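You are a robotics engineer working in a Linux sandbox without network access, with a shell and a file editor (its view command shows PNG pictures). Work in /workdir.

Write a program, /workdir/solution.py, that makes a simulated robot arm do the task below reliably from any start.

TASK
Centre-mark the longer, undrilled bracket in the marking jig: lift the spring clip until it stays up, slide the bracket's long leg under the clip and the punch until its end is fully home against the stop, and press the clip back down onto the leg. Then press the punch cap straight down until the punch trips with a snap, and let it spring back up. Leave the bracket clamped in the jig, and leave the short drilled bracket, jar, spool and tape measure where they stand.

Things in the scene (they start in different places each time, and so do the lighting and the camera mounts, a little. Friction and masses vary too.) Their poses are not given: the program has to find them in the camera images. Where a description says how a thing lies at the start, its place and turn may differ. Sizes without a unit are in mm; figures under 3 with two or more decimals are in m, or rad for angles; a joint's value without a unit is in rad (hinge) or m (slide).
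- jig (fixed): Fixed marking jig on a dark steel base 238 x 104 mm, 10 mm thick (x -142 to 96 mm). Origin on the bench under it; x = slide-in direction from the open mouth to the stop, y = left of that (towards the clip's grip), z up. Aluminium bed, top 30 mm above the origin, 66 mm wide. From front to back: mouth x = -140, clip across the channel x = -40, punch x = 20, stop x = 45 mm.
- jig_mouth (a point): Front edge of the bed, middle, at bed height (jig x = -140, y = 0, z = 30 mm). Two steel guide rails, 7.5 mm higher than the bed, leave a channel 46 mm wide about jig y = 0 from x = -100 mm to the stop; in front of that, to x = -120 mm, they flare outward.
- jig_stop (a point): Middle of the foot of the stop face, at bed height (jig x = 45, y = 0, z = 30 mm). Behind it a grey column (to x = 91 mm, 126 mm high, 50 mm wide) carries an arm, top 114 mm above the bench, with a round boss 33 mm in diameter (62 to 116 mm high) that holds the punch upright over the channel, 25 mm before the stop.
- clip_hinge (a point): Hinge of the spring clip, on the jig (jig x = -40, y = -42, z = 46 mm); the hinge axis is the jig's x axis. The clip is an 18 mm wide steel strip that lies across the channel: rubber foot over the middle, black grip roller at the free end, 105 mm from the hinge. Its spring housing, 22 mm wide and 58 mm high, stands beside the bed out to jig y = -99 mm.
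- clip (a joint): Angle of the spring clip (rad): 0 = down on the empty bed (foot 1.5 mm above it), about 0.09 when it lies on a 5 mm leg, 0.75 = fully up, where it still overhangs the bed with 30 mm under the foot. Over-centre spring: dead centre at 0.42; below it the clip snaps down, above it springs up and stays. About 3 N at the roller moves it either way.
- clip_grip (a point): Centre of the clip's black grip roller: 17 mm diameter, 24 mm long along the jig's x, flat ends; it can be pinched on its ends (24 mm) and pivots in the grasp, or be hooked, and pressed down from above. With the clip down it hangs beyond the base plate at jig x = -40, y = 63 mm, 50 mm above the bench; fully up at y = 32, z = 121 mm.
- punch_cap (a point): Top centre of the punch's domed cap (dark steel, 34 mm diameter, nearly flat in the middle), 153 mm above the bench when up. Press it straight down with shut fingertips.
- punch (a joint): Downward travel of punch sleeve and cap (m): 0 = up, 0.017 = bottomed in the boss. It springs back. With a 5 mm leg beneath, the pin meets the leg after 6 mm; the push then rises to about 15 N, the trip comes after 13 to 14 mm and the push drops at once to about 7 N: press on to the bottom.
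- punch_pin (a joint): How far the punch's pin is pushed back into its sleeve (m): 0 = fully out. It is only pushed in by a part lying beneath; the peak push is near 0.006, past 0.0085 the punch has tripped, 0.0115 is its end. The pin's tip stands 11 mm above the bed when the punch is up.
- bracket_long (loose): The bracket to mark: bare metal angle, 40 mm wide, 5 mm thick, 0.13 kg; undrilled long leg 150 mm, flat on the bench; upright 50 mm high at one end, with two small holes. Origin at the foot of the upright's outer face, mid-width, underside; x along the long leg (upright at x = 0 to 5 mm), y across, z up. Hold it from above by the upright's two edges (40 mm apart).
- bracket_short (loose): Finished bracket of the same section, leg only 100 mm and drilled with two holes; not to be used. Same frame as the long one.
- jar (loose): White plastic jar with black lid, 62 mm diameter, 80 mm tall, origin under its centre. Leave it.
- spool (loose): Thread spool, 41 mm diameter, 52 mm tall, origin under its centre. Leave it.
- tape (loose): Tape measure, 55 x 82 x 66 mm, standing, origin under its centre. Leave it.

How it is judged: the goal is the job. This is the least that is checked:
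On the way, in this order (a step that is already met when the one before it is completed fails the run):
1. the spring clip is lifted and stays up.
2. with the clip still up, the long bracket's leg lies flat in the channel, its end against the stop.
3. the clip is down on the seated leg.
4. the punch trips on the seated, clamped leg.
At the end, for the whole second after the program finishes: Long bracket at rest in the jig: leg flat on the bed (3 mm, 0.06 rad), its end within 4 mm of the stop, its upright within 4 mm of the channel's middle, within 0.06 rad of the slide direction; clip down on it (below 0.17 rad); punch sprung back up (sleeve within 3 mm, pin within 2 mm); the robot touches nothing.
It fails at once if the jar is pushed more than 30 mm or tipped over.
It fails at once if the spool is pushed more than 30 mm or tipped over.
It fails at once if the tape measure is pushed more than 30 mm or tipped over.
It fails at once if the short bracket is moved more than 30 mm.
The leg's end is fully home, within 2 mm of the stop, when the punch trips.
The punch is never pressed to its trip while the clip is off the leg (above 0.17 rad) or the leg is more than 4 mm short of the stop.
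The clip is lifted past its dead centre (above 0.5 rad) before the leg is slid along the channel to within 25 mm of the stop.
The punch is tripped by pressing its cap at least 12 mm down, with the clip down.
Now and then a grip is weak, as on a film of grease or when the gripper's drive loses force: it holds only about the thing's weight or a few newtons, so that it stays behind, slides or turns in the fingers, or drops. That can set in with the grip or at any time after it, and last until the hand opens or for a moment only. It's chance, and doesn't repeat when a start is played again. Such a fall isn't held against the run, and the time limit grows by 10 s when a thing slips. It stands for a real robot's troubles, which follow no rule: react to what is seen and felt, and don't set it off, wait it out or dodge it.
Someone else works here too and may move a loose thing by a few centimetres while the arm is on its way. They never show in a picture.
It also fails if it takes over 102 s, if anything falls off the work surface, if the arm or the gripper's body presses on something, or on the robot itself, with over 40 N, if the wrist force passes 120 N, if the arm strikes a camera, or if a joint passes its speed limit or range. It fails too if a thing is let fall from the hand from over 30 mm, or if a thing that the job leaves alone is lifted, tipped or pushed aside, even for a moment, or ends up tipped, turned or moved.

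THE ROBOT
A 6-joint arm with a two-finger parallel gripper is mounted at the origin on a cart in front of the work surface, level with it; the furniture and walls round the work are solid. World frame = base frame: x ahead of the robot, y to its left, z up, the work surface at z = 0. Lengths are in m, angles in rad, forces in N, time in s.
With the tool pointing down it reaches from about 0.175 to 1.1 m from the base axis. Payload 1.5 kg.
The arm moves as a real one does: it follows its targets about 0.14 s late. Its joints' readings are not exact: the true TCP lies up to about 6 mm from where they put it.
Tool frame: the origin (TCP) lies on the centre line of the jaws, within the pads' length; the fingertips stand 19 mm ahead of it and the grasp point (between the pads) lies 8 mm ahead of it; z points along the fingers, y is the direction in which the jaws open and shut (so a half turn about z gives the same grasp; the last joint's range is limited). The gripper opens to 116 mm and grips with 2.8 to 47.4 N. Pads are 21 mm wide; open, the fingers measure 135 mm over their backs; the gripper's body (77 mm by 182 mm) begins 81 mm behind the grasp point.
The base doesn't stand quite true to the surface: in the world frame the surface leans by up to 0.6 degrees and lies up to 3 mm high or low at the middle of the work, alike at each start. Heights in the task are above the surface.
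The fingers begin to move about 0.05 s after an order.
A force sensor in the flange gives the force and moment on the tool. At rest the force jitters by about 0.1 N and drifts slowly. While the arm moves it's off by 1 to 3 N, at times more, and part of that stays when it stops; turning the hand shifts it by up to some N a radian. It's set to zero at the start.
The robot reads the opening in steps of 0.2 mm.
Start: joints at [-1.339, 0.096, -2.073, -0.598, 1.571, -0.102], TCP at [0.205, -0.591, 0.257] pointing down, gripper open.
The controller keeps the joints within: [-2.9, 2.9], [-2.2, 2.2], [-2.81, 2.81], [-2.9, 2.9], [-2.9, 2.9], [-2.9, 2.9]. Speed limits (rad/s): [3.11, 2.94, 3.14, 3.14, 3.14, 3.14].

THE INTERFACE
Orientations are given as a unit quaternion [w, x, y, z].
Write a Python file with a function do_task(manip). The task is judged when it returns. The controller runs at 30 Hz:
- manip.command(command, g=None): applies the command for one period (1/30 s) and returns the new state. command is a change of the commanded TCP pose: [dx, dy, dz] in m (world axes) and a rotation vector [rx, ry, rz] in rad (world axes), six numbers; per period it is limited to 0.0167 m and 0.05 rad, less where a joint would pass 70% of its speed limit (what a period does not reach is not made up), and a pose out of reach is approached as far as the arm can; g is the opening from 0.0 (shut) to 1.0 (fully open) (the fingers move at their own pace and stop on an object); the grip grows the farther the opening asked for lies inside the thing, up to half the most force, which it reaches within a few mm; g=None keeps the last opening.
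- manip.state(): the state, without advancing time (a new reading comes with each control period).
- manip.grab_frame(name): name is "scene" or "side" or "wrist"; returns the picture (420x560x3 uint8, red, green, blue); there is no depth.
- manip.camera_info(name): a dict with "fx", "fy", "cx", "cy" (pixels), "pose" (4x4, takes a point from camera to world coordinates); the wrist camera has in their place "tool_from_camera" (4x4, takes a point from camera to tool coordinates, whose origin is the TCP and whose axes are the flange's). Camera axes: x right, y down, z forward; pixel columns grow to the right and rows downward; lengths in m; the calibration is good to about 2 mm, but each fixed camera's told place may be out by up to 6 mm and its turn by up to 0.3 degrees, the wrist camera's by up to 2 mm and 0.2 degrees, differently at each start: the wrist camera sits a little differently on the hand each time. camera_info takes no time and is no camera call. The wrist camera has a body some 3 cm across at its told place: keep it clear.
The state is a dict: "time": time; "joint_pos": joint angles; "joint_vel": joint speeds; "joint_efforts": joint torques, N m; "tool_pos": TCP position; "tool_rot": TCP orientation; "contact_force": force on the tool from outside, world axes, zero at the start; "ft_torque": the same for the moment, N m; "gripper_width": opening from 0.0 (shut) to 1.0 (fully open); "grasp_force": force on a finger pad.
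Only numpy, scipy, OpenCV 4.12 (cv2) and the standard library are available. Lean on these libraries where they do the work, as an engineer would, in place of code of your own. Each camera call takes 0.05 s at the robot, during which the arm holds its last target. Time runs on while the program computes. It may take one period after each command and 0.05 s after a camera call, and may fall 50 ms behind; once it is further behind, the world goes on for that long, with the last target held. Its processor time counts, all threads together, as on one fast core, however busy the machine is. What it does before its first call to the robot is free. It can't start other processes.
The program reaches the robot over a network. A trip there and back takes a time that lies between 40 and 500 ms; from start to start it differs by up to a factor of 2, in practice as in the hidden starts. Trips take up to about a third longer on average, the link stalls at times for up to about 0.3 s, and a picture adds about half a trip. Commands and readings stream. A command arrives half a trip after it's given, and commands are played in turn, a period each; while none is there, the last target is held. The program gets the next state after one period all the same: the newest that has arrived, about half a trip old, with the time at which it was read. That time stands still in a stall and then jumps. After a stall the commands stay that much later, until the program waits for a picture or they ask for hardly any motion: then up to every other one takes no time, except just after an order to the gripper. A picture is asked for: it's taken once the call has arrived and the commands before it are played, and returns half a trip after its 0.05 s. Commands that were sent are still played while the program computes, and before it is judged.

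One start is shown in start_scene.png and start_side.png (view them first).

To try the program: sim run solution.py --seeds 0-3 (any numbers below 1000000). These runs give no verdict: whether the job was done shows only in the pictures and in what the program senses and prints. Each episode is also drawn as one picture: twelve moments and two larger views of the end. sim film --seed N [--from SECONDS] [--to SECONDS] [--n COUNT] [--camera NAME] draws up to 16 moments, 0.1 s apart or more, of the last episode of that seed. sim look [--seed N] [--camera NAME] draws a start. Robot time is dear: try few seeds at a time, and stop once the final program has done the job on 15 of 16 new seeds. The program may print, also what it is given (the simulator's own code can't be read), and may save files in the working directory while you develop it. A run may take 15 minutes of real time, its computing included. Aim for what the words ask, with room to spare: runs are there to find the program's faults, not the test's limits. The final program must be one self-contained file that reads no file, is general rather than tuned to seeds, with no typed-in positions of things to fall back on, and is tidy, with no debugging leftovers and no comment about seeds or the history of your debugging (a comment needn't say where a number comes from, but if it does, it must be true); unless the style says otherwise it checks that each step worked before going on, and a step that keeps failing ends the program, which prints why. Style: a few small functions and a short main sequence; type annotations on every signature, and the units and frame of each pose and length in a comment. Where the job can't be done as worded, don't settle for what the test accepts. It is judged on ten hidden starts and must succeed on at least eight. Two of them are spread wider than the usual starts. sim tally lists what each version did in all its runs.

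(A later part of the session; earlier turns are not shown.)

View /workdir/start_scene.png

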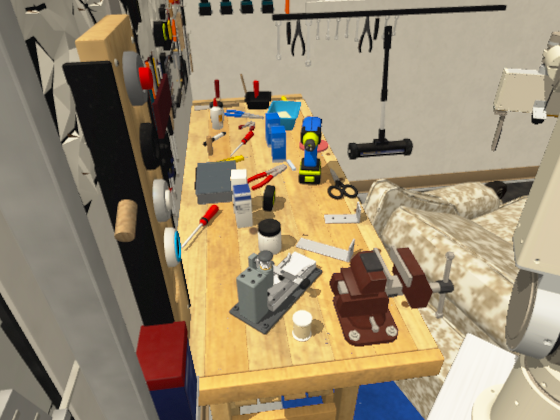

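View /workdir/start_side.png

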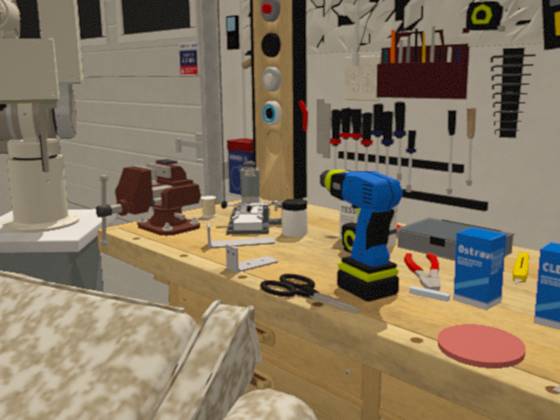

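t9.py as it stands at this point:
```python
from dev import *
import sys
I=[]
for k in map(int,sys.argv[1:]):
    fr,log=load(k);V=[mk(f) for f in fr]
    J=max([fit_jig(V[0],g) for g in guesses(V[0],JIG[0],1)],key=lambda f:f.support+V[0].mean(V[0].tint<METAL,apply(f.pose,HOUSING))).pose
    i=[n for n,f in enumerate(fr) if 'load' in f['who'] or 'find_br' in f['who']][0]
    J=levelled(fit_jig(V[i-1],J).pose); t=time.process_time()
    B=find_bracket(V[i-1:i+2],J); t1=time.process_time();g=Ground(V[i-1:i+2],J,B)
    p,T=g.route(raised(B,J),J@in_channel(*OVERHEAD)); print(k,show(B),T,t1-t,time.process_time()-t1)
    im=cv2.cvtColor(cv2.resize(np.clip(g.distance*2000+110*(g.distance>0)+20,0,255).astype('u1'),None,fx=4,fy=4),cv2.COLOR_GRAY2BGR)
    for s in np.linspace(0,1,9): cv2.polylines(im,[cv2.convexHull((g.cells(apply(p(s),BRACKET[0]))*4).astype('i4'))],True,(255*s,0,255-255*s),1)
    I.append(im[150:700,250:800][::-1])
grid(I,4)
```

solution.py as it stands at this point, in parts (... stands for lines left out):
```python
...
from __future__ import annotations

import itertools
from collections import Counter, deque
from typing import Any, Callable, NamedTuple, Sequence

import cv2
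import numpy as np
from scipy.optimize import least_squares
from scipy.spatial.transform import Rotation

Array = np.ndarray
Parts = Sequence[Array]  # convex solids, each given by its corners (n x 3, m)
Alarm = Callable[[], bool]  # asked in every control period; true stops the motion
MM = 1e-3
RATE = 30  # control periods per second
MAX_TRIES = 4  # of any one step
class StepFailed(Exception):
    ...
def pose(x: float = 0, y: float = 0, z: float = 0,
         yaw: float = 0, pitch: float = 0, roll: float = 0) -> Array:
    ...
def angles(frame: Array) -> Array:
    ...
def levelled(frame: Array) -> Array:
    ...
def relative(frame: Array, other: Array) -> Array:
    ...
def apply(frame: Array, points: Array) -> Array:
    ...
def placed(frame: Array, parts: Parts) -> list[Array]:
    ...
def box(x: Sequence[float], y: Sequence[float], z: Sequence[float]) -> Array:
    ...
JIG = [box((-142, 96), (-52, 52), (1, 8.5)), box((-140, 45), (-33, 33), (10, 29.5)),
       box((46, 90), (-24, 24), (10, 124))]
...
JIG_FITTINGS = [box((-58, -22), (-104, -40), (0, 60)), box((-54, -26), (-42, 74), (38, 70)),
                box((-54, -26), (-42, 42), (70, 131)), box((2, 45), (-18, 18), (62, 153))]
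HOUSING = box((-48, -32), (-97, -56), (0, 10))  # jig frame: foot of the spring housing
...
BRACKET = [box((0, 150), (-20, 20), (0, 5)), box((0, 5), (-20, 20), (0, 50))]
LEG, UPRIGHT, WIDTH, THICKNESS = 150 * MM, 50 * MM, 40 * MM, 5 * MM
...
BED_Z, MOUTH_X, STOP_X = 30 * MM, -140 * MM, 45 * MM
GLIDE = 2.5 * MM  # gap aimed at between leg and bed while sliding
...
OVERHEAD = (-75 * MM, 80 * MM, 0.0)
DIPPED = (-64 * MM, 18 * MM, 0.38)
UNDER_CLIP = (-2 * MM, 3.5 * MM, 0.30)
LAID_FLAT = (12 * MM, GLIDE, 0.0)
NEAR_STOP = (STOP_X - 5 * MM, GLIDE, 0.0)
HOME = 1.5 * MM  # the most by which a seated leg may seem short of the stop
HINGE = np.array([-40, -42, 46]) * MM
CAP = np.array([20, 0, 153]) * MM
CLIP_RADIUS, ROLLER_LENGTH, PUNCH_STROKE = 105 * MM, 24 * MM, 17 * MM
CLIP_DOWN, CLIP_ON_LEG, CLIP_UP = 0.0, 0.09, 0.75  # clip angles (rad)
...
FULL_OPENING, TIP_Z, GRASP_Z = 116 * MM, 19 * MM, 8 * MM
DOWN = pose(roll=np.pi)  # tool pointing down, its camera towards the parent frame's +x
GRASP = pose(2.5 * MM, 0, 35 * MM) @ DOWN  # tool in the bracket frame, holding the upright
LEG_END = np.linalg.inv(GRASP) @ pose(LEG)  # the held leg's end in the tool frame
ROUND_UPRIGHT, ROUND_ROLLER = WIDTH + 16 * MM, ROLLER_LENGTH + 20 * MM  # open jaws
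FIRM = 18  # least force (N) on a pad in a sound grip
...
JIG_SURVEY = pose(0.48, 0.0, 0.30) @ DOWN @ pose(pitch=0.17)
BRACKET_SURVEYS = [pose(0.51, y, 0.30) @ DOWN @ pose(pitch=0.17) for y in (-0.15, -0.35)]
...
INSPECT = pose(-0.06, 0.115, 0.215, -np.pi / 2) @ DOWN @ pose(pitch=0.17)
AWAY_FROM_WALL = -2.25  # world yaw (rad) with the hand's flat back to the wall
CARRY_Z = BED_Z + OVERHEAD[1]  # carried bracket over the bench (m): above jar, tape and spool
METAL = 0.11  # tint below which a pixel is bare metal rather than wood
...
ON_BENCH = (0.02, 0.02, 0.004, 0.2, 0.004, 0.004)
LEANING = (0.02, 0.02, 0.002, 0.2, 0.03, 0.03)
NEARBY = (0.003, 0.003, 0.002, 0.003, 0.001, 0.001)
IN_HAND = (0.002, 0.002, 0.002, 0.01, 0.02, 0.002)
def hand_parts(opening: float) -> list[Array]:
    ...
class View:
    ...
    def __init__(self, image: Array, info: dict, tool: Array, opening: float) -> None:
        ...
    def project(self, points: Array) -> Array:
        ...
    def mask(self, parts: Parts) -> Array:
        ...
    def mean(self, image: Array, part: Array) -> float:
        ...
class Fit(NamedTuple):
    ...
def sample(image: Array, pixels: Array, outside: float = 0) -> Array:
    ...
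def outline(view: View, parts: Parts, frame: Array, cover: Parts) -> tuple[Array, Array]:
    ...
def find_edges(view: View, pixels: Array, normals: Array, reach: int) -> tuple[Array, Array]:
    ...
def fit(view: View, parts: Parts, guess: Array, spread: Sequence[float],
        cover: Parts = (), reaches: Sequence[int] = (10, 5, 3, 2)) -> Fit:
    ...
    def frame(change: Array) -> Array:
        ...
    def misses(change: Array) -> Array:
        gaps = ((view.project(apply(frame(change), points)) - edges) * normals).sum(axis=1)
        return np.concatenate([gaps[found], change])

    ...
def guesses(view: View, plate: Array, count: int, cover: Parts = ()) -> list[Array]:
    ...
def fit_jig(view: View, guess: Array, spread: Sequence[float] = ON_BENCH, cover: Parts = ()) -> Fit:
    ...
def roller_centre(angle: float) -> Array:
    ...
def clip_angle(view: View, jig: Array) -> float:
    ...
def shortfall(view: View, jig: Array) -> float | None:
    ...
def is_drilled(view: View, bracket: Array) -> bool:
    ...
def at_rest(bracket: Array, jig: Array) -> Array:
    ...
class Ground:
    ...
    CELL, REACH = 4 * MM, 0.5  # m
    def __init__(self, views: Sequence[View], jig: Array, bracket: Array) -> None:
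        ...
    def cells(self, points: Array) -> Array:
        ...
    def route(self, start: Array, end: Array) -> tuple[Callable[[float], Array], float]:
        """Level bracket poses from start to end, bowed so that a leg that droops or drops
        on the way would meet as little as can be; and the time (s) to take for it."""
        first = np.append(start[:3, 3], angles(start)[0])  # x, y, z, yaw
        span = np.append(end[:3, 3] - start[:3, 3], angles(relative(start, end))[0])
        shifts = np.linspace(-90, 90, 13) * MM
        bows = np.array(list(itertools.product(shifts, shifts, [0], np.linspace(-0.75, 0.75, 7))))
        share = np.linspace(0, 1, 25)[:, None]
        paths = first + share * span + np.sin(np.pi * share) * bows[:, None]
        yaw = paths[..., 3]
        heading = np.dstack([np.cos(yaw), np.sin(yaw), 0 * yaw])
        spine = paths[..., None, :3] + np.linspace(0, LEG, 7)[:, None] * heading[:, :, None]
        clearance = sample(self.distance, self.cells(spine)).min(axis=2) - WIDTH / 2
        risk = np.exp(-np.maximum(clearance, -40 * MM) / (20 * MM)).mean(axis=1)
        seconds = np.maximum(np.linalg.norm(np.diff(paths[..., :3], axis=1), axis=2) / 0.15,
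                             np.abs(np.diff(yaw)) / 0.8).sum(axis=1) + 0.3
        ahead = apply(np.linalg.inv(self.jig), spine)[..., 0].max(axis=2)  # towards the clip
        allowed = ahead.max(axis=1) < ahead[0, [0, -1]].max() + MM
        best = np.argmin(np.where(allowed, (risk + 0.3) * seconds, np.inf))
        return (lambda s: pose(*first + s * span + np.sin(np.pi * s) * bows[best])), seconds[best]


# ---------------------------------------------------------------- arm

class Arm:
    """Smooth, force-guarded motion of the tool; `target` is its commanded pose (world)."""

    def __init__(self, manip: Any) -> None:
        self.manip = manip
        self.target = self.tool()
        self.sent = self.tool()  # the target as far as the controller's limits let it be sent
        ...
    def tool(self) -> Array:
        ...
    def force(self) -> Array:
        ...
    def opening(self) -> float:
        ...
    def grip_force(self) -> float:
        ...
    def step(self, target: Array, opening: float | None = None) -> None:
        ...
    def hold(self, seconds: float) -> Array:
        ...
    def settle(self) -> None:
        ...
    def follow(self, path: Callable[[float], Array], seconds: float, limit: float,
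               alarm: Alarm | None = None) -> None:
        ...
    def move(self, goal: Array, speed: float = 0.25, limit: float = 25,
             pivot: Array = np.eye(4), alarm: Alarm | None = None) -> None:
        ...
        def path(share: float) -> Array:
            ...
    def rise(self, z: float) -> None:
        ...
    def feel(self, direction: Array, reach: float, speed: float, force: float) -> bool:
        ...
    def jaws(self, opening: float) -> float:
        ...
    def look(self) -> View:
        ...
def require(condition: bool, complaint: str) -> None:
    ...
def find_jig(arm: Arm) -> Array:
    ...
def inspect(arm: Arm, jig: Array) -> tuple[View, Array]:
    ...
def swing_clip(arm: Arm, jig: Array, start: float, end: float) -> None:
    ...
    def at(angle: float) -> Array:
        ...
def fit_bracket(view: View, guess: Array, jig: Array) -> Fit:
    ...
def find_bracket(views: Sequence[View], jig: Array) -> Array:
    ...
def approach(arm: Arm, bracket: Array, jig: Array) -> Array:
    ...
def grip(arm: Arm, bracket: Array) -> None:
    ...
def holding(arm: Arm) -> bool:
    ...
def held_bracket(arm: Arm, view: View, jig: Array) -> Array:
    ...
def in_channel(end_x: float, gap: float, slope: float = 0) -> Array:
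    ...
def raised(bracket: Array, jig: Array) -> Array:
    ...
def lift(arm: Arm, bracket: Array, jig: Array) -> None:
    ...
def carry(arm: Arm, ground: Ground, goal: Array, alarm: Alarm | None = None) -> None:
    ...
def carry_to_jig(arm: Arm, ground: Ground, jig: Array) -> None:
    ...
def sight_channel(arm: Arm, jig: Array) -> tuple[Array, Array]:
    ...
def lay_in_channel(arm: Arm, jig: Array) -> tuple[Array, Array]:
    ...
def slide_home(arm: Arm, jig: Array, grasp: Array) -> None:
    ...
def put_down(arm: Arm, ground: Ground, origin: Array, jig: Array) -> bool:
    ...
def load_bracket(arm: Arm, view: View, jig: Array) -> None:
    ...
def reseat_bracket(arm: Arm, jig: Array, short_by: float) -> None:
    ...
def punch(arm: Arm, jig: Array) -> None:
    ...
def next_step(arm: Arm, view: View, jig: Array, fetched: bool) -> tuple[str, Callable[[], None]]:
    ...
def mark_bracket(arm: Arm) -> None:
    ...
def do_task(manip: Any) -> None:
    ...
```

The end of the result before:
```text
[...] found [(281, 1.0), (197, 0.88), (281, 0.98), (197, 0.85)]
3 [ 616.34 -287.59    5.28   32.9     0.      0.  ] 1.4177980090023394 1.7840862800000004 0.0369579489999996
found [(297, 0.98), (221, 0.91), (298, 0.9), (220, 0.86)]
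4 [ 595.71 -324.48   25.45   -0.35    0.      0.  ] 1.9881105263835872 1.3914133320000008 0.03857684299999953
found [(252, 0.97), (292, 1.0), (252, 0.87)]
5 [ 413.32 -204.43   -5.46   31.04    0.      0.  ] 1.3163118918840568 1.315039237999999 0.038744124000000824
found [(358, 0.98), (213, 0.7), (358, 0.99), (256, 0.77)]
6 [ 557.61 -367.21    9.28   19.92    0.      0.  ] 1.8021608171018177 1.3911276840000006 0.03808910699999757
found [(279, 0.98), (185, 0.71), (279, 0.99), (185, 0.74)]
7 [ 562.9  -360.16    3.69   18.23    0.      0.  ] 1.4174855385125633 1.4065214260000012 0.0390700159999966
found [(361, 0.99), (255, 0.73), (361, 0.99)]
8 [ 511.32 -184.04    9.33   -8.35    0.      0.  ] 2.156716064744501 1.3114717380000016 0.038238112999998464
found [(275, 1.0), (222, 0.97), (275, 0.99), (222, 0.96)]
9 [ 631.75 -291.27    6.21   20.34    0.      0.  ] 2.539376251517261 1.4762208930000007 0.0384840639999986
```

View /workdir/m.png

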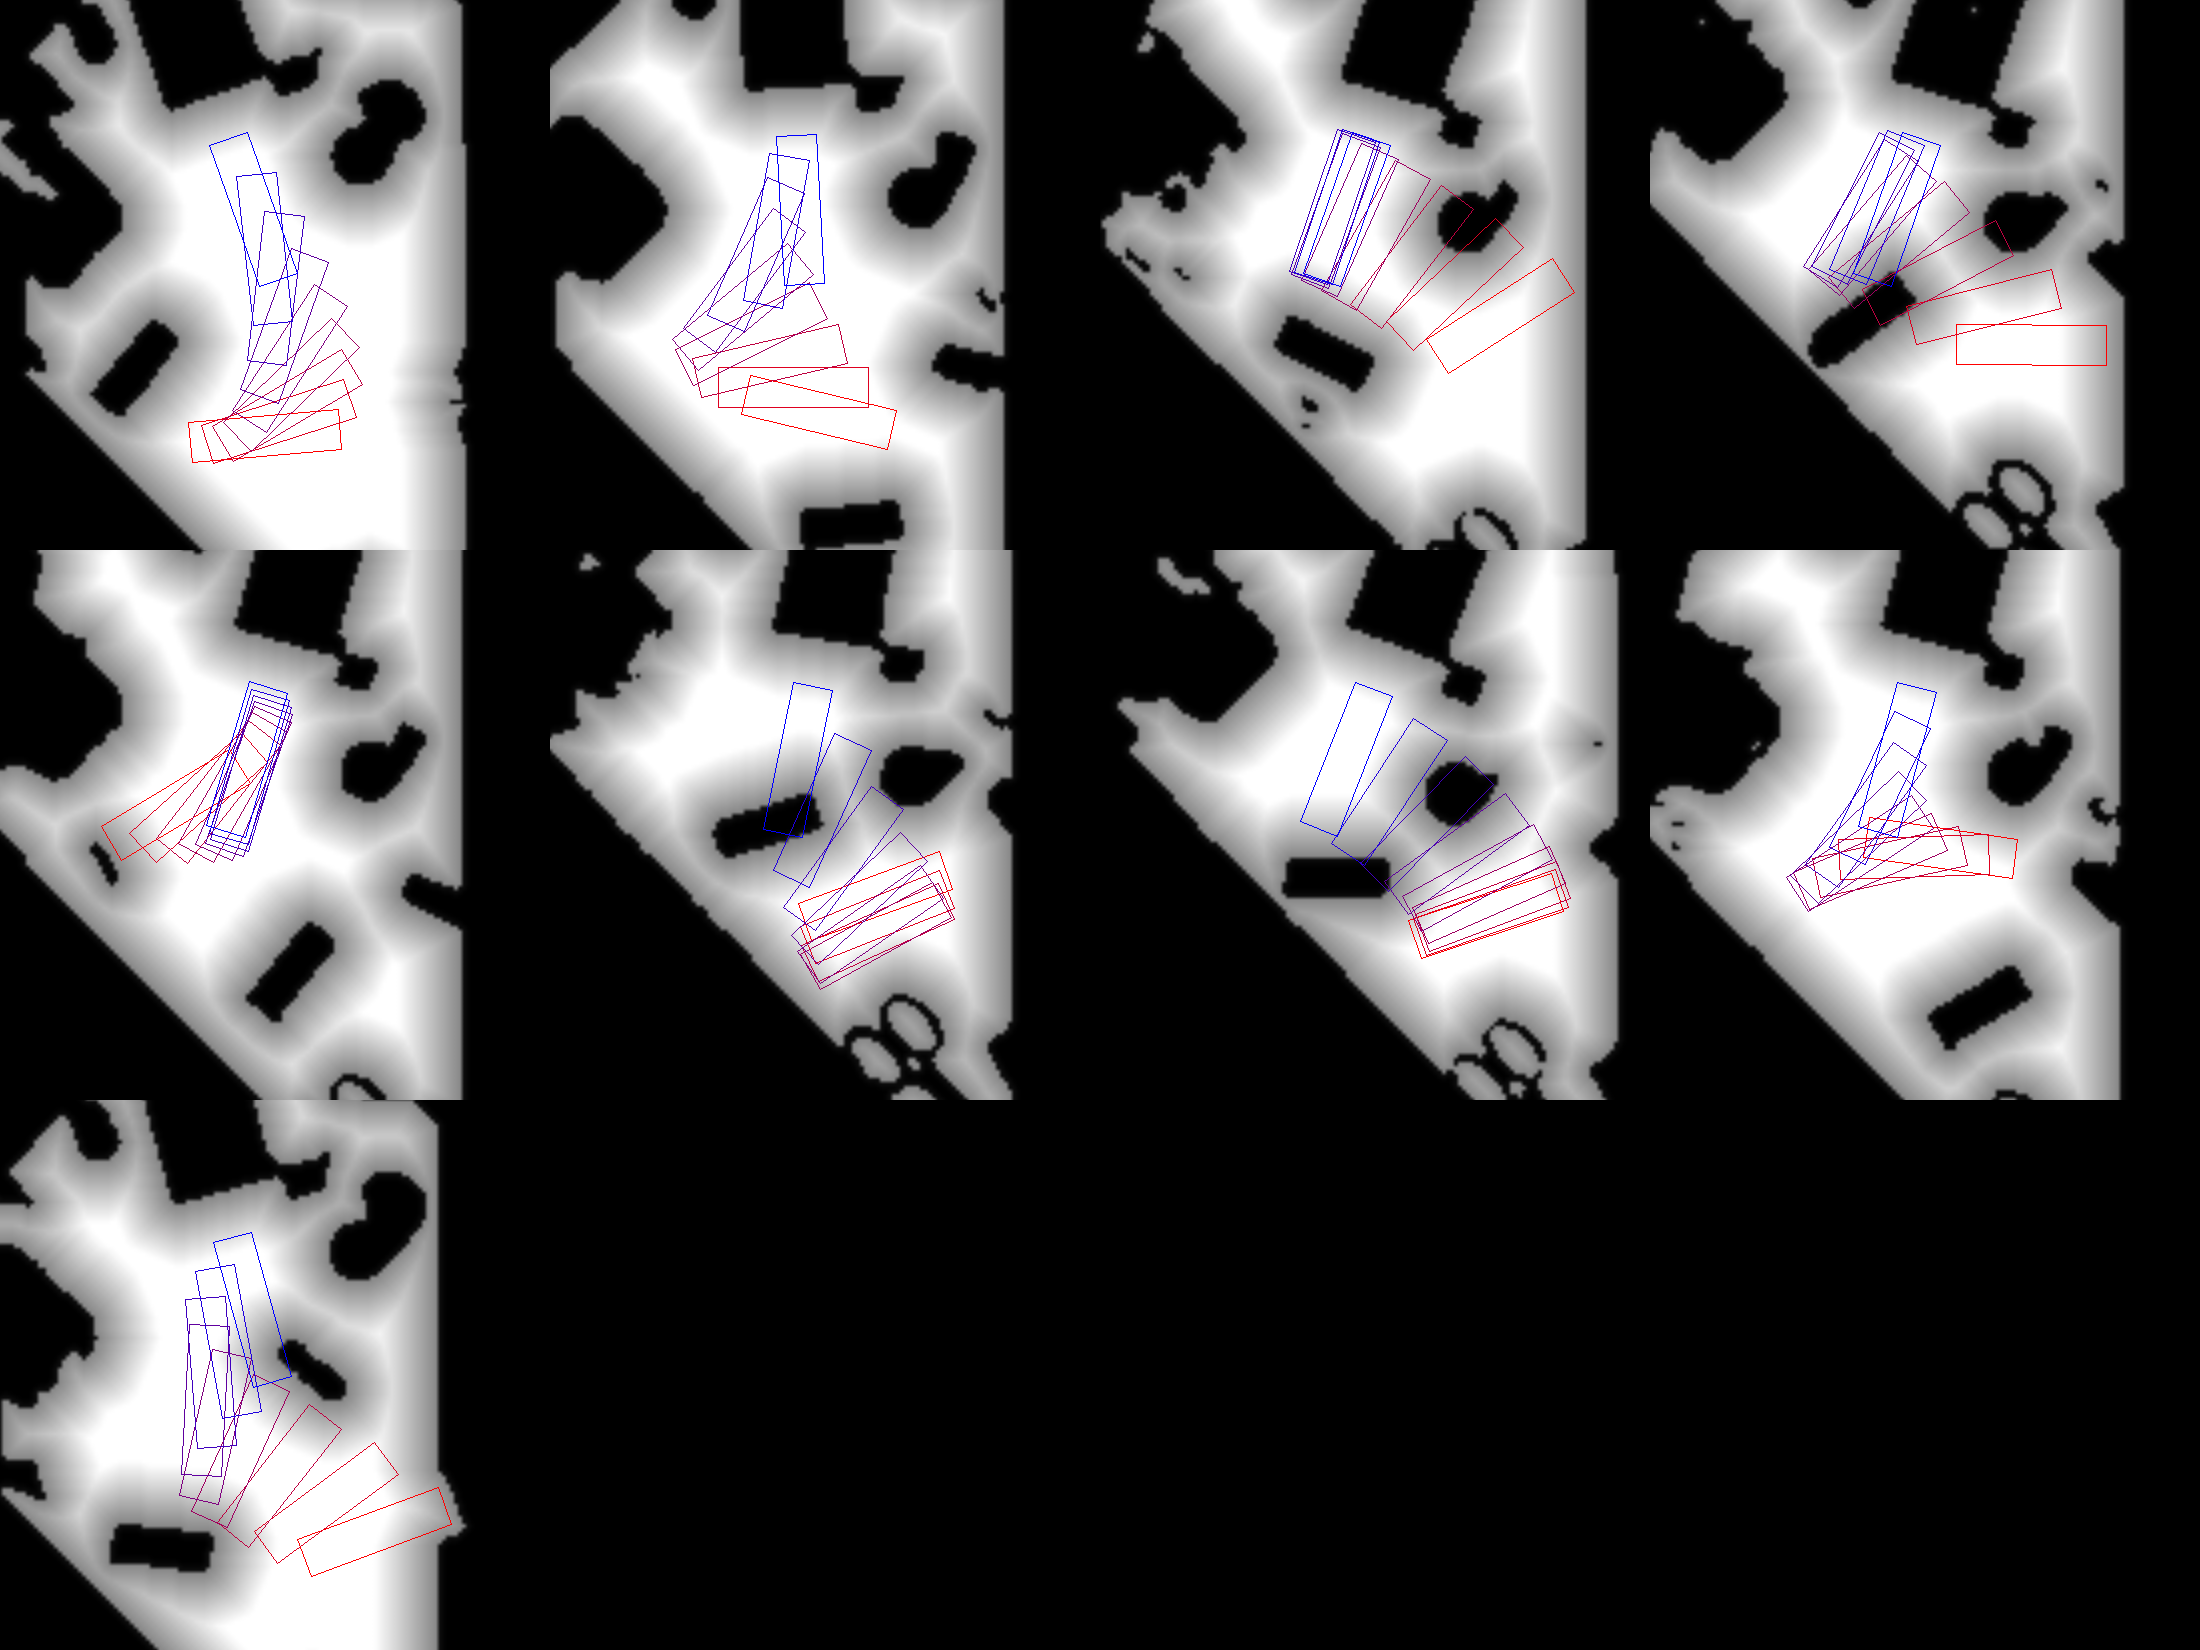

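```bash
cd /workdir; python3 - <<'E'
s=open('solution.py').read()
def rep(a,b):
    global s
    assert s.count(a)==1,a
    s=s.replace(a,b)
def between(a,b,new):
    global s
    i=s.index(a);j=s.index(b,i); s=s[:i]+new+s[j:]
rep("        return np.concatenate([gaps[found], change])","        # The pull towards the guess comes in small pieces, which the robust loss leaves whole.\n        return np.concatenate([gaps[found], np.tile(change / 6, 36)])")
between("        clearance = sample(self.distance","\n\n# ---------------------------------------------------------------- arm",'''        clearance = sample(self.distance, self.cells(spine))[:, 1:] - WIDTH / 2
        risk = np.exp(-np.maximum(clearance, -40 * MM) / (18 * MM)) @ np.linspace(0.1, 0.5, 7)
        seconds = np.maximum(np.linalg.norm(np.diff(paths[..., :3], axis=1), axis=2) / 0.15,
                             np.abs(np.diff(yaw)) / 0.8) + 0.01
        ahead = apply(np.linalg.inv(self.jig), spine)[..., 0].max(axis=2)  # towards the clip
        allowed = ahead.max(axis=1) < ahead[0, [0, -1]].max() + MM
        best = np.argmin(np.where(allowed, ((risk + 0.2) * seconds).sum(axis=1), np.inf))
        if clearance[best, :, 3:].min() < 5 * MM:  # the leg has to pass over something
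            paths[best, :, 2] += 35 * MM * np.sin(np.pi * share[:, 0]) ** 0.5
        times = np.append(0, np.cumsum(seconds[best]))
        curve = CubicSpline(times / times[-1], paths[best])
        return (lambda share: pose(*curve(share))), times[-1]
''')
rep("35 * MM * np.sin(np.pi * share[:, 0]) ** 0.5","35 * MM * np.sin(np.pi * share[:, 0])")
rep("from scipy.optimize","from scipy.interpolate import CubicSpline\nfrom scipy.optimize")
rep("np.linspace(-0.75, 0.75, 7)","np.linspace(-0.8, 0.8, 9)")
open('solution.py','w').write(s)
E
cat >> t9.py <<'E'
for k in map(int,sys.argv[1:]):
    fr,log=load(k);V=[mk(f) for f in fr]
    J=max([fit_jig(V[0],g) for g in guesses(V[0],JIG[0],1)],key=lambda f:f.support+V[0].mean(V[0].tint<METAL,apply(f.pose,HOUSING))).pose
    for f,v in zip(fr,V):
        if 'carry' in f['who'] or 'lay' in f['who']:
            ex=v.tool@np.linalg.inv(GRASP);s=fit(v,BRACKET,ex,IN_HAND,placed(J,JIG),(6,3,2));print(k,show(relative(ex,s.pose)),round(s.support,2),round(s.agreement,2))
        if 'approach' in f['who']:
            ex=v.tool@np.linalg.inv(pose(.015,0,.055)@GRASP);s=fit_bracket(v,ex,J);print(k,'close',show(s.pose),round(s.support,2),round(s.agreement,2),is_drilled(v,s.pose))
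E
OMP_NUM_THREADS=1 python3 t9.py 1 2 3 4 5 6 7 8 9
```

View /workdir/m.png

```text
found [(338, 0.96), (259, 0.71), (338, 1.0), (258, 0.77)]
1 [ 492.85 -292.1     7.46    4.61    0.      0.  ] 2.5391387380794503 1.441219419 0.04889336500000008
found [(193, 0.78), (234, 1.0)]
2 [ 503.81 -255.71    6.72  -13.24    0.      0.  ] 2.5605351363433977 1.4066613880000003 0.04485872199999985
found [(281, 1.0), (195, 0.88), (281, 0.98), (196, 0.84)]
3 [ 616.37 -287.61    5.16   32.89    0.      0.  ] 1.8931836853297923 1.3968028270000001 0.0433133889999997
found [(297, 0.98), (221, 0.91), (297, 0.92), (221, 0.87)]
4 [ 600.   -321.84    6.46   -0.67    0.      0.  ] 1.9667220819104811 1.4205651159999997 0.04306576000000106
found [(251, 0.97), (291, 1.0), (251, 0.86)]
5 [ 413.28 -206.2    -1.91   31.04    0.      0.  ] 1.1745504672642857 1.393005260999999 0.04221156500000056
found [(358, 0.98), (251, 0.7), (358, 0.99), (257, 0.78)]
6 [ 557.65 -367.3     9.01   19.92    0.      0.  ] 1.6023664662437724 1.452843197 0.04724018500000149
found [(280, 0.98), (185, 0.71), (280, 0.99), (185, 0.74)]
7 [ 562.18 -359.25    6.62   17.9     0.      0.  ] 1.7272913669895444 1.475878819 0.04335335699999909
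found [(265, 0.66), (361, 1.0), (267, 0.74), (361, 0.98)]
8 [ 511.37 -184.05    8.94   -8.35    0.      0.  ] 2.1805905403302495 1.388645534000002 0.04792727199999902
found [(276, 1.0), (223, 0.97), (276, 0.99), (223, 0.96)]
9 [ 631.96 -291.51    5.28   20.34    0.      0.  ] 2.4979265033495586 1.385670331 0.04547186599999975
2 close [ 504.25 -255.11    5.6   -13.2     0.      0.  ] 1.0 1.0 False
2 [ 1.06 -0.39 -1.24  0.07 -0.12 -0.  ] 0.99 0.99
2 [ 0.94 -0.41 -1.11  0.06  0.06 -0.  ] 0.98 0.98
2 [ 0.93 -0.42 -1.05  0.1   0.11 -0.  ] 0.95 0.95
3 close [ 614.35 -288.68    4.06   32.75    0.      0.  ] 0.99 0.99 False
3 [ 1.81 -0.64 -0.54  0.59  0.04 -0.  ] 0.99 0.99
3 [-0.33 -0.59 -0.83  0.58 -0.   -0.  ] 0.85 0.9
3 [ 1.62 -0.55 -0.79  0.57  0.16 -0.  ] 0.91 0.99
4 close [ 599.44 -322.4     6.24   -0.91    0.      0.  ] 0.77 0.77 False
4 [ 0.88 -0.96 -1.4   1.17  0.21 -0.01] 0.98 0.98
4 [ 0.88 -0.84 -1.57  1.02 -0.1  -0.  ] 0.69 0.95
4 [ 1.13 -0.85 -1.5   1.02 -0.06 -0.  ] 0.73 0.95
5 close [ 413.15 -209.38    2.47   30.83    0.      0.  ] 1.0 1.0 False
5 [ 1.13  0.76 -0.91 -0.54  0.23  0.  ] 1.0 1.0
5 [ 1.19  0.73 -0.67 -0.52  0.37  0.  ] 0.97 1.0
5 [ 1.01  0.73 -0.7  -0.48  0.53 -0.  ] 0.99 1.0
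5 [ 1.04  0.71 -0.74 -0.45  0.46 -0.  ] 0.97 0.99
6 close [ 556.59 -367.74    6.72   20.12    0.      0.  ] 0.99 0.99 False
6 [ 0.97 -1.69 -1.4   1.17  0.25 -0.01] 0.98 0.98
6 [ 1.07 -1.72 -1.35  1.19  0.27 -0.  ] 0.97 0.98
6 [ 0.99 -1.56 -1.23  1.01  0.35 -0.  ] 0.71 0.96
6 [ 0.77 -1.43 -1.67  0.91  0.22 -0.  ] 0.64 0.99
7 close [ 560.   -359.9     5.17   17.75    0.      0.  ] 0.95 0.95 False
7 [ 1.47 -1.33 -0.91  0.98  0.22 -0.  ] 0.98 0.98
7 [ 1.46 -1.35 -0.91  1.    0.26 -0.  ] 0.98 0.98
7 [ 0.93 -0.94 -2.54 -2.38  7.81 -0.  ] 0.76 0.99
7 close [ 563.89 -362.54    5.36   15.14    0.      0.  ] 0.98 0.98 False
7 [ 1.68 -1.36 -1.21  1.62  0.27 -0.  ] 0.98 0.98
7 [ 1.69 -1.37 -1.2   1.62  0.28 -0.  ] 0.97 0.98
7 [ 1.73 -1.27 -1.27  1.5   0.12 -0.  ] 0.86 0.97
7 [ 1.95 -1.29 -1.17  1.51  0.15 -0.  ] 0.84 0.97
8 close [ 511.53 -184.43    6.15   -8.39    0.      0.  ] 0.99 0.99 False
8 [ -1.18  -0.31 -22.07   0.53  -0.     0.  ] 0.99 0.99
8 close [ 512.71 -185.26    6.57   -8.47    0.      0.  ] 0.99 0.99 False
8 [ -1.71  -0.31 -21.56   0.55   0.04   0.  ] 0.98 0.98
8 close [ 513.45 -185.76    6.13   -8.68    0.      0.  ] 1.0 1.0 False
8 [ 0.47 -0.25 -1.37  0.19  0.09 -0.  ] 0.99 0.99
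8 [ 0.46 -0.23 -1.45  0.18  0.04 -0.  ] 0.99 0.99
8 [ 0.44 -0.23 -1.51  0.17  0.03 -0.  ] 0.96 0.99
8 [ 0.38 -0.21 -1.32  0.15  0.22 -0.  ] 0.99 0.99
8 [ 0.46 -0.2  -1.35  0.13  0.11 -0.  ] 0.99 0.99
9 close [ 631.19 -293.23    6.73   20.42    0.      0.  ] 0.99 0.99 False
9 [ 1.3  -0.99 -1.6   1.58 -0.02 -0.  ] 0.97 0.97
9 [ 1.3  -1.04 -1.36  1.62  0.14 -0.  ] 0.96 0.96
9 [ 1.25 -0.81 -1.95  1.42 -0.18 -0.  ] 0.74 0.97
9 close [ 606.59 -163.58    4.38  104.49  -12.     -0.05] 0.98 0.99 False
9 [-0.1  -0.65 -0.62 -0.02  0.03 -0.  ] 0.98 0.98
9 [-0.16 -0.64 -0.66 -0.02  0.08 -0.  ] 0.98 0.98
```

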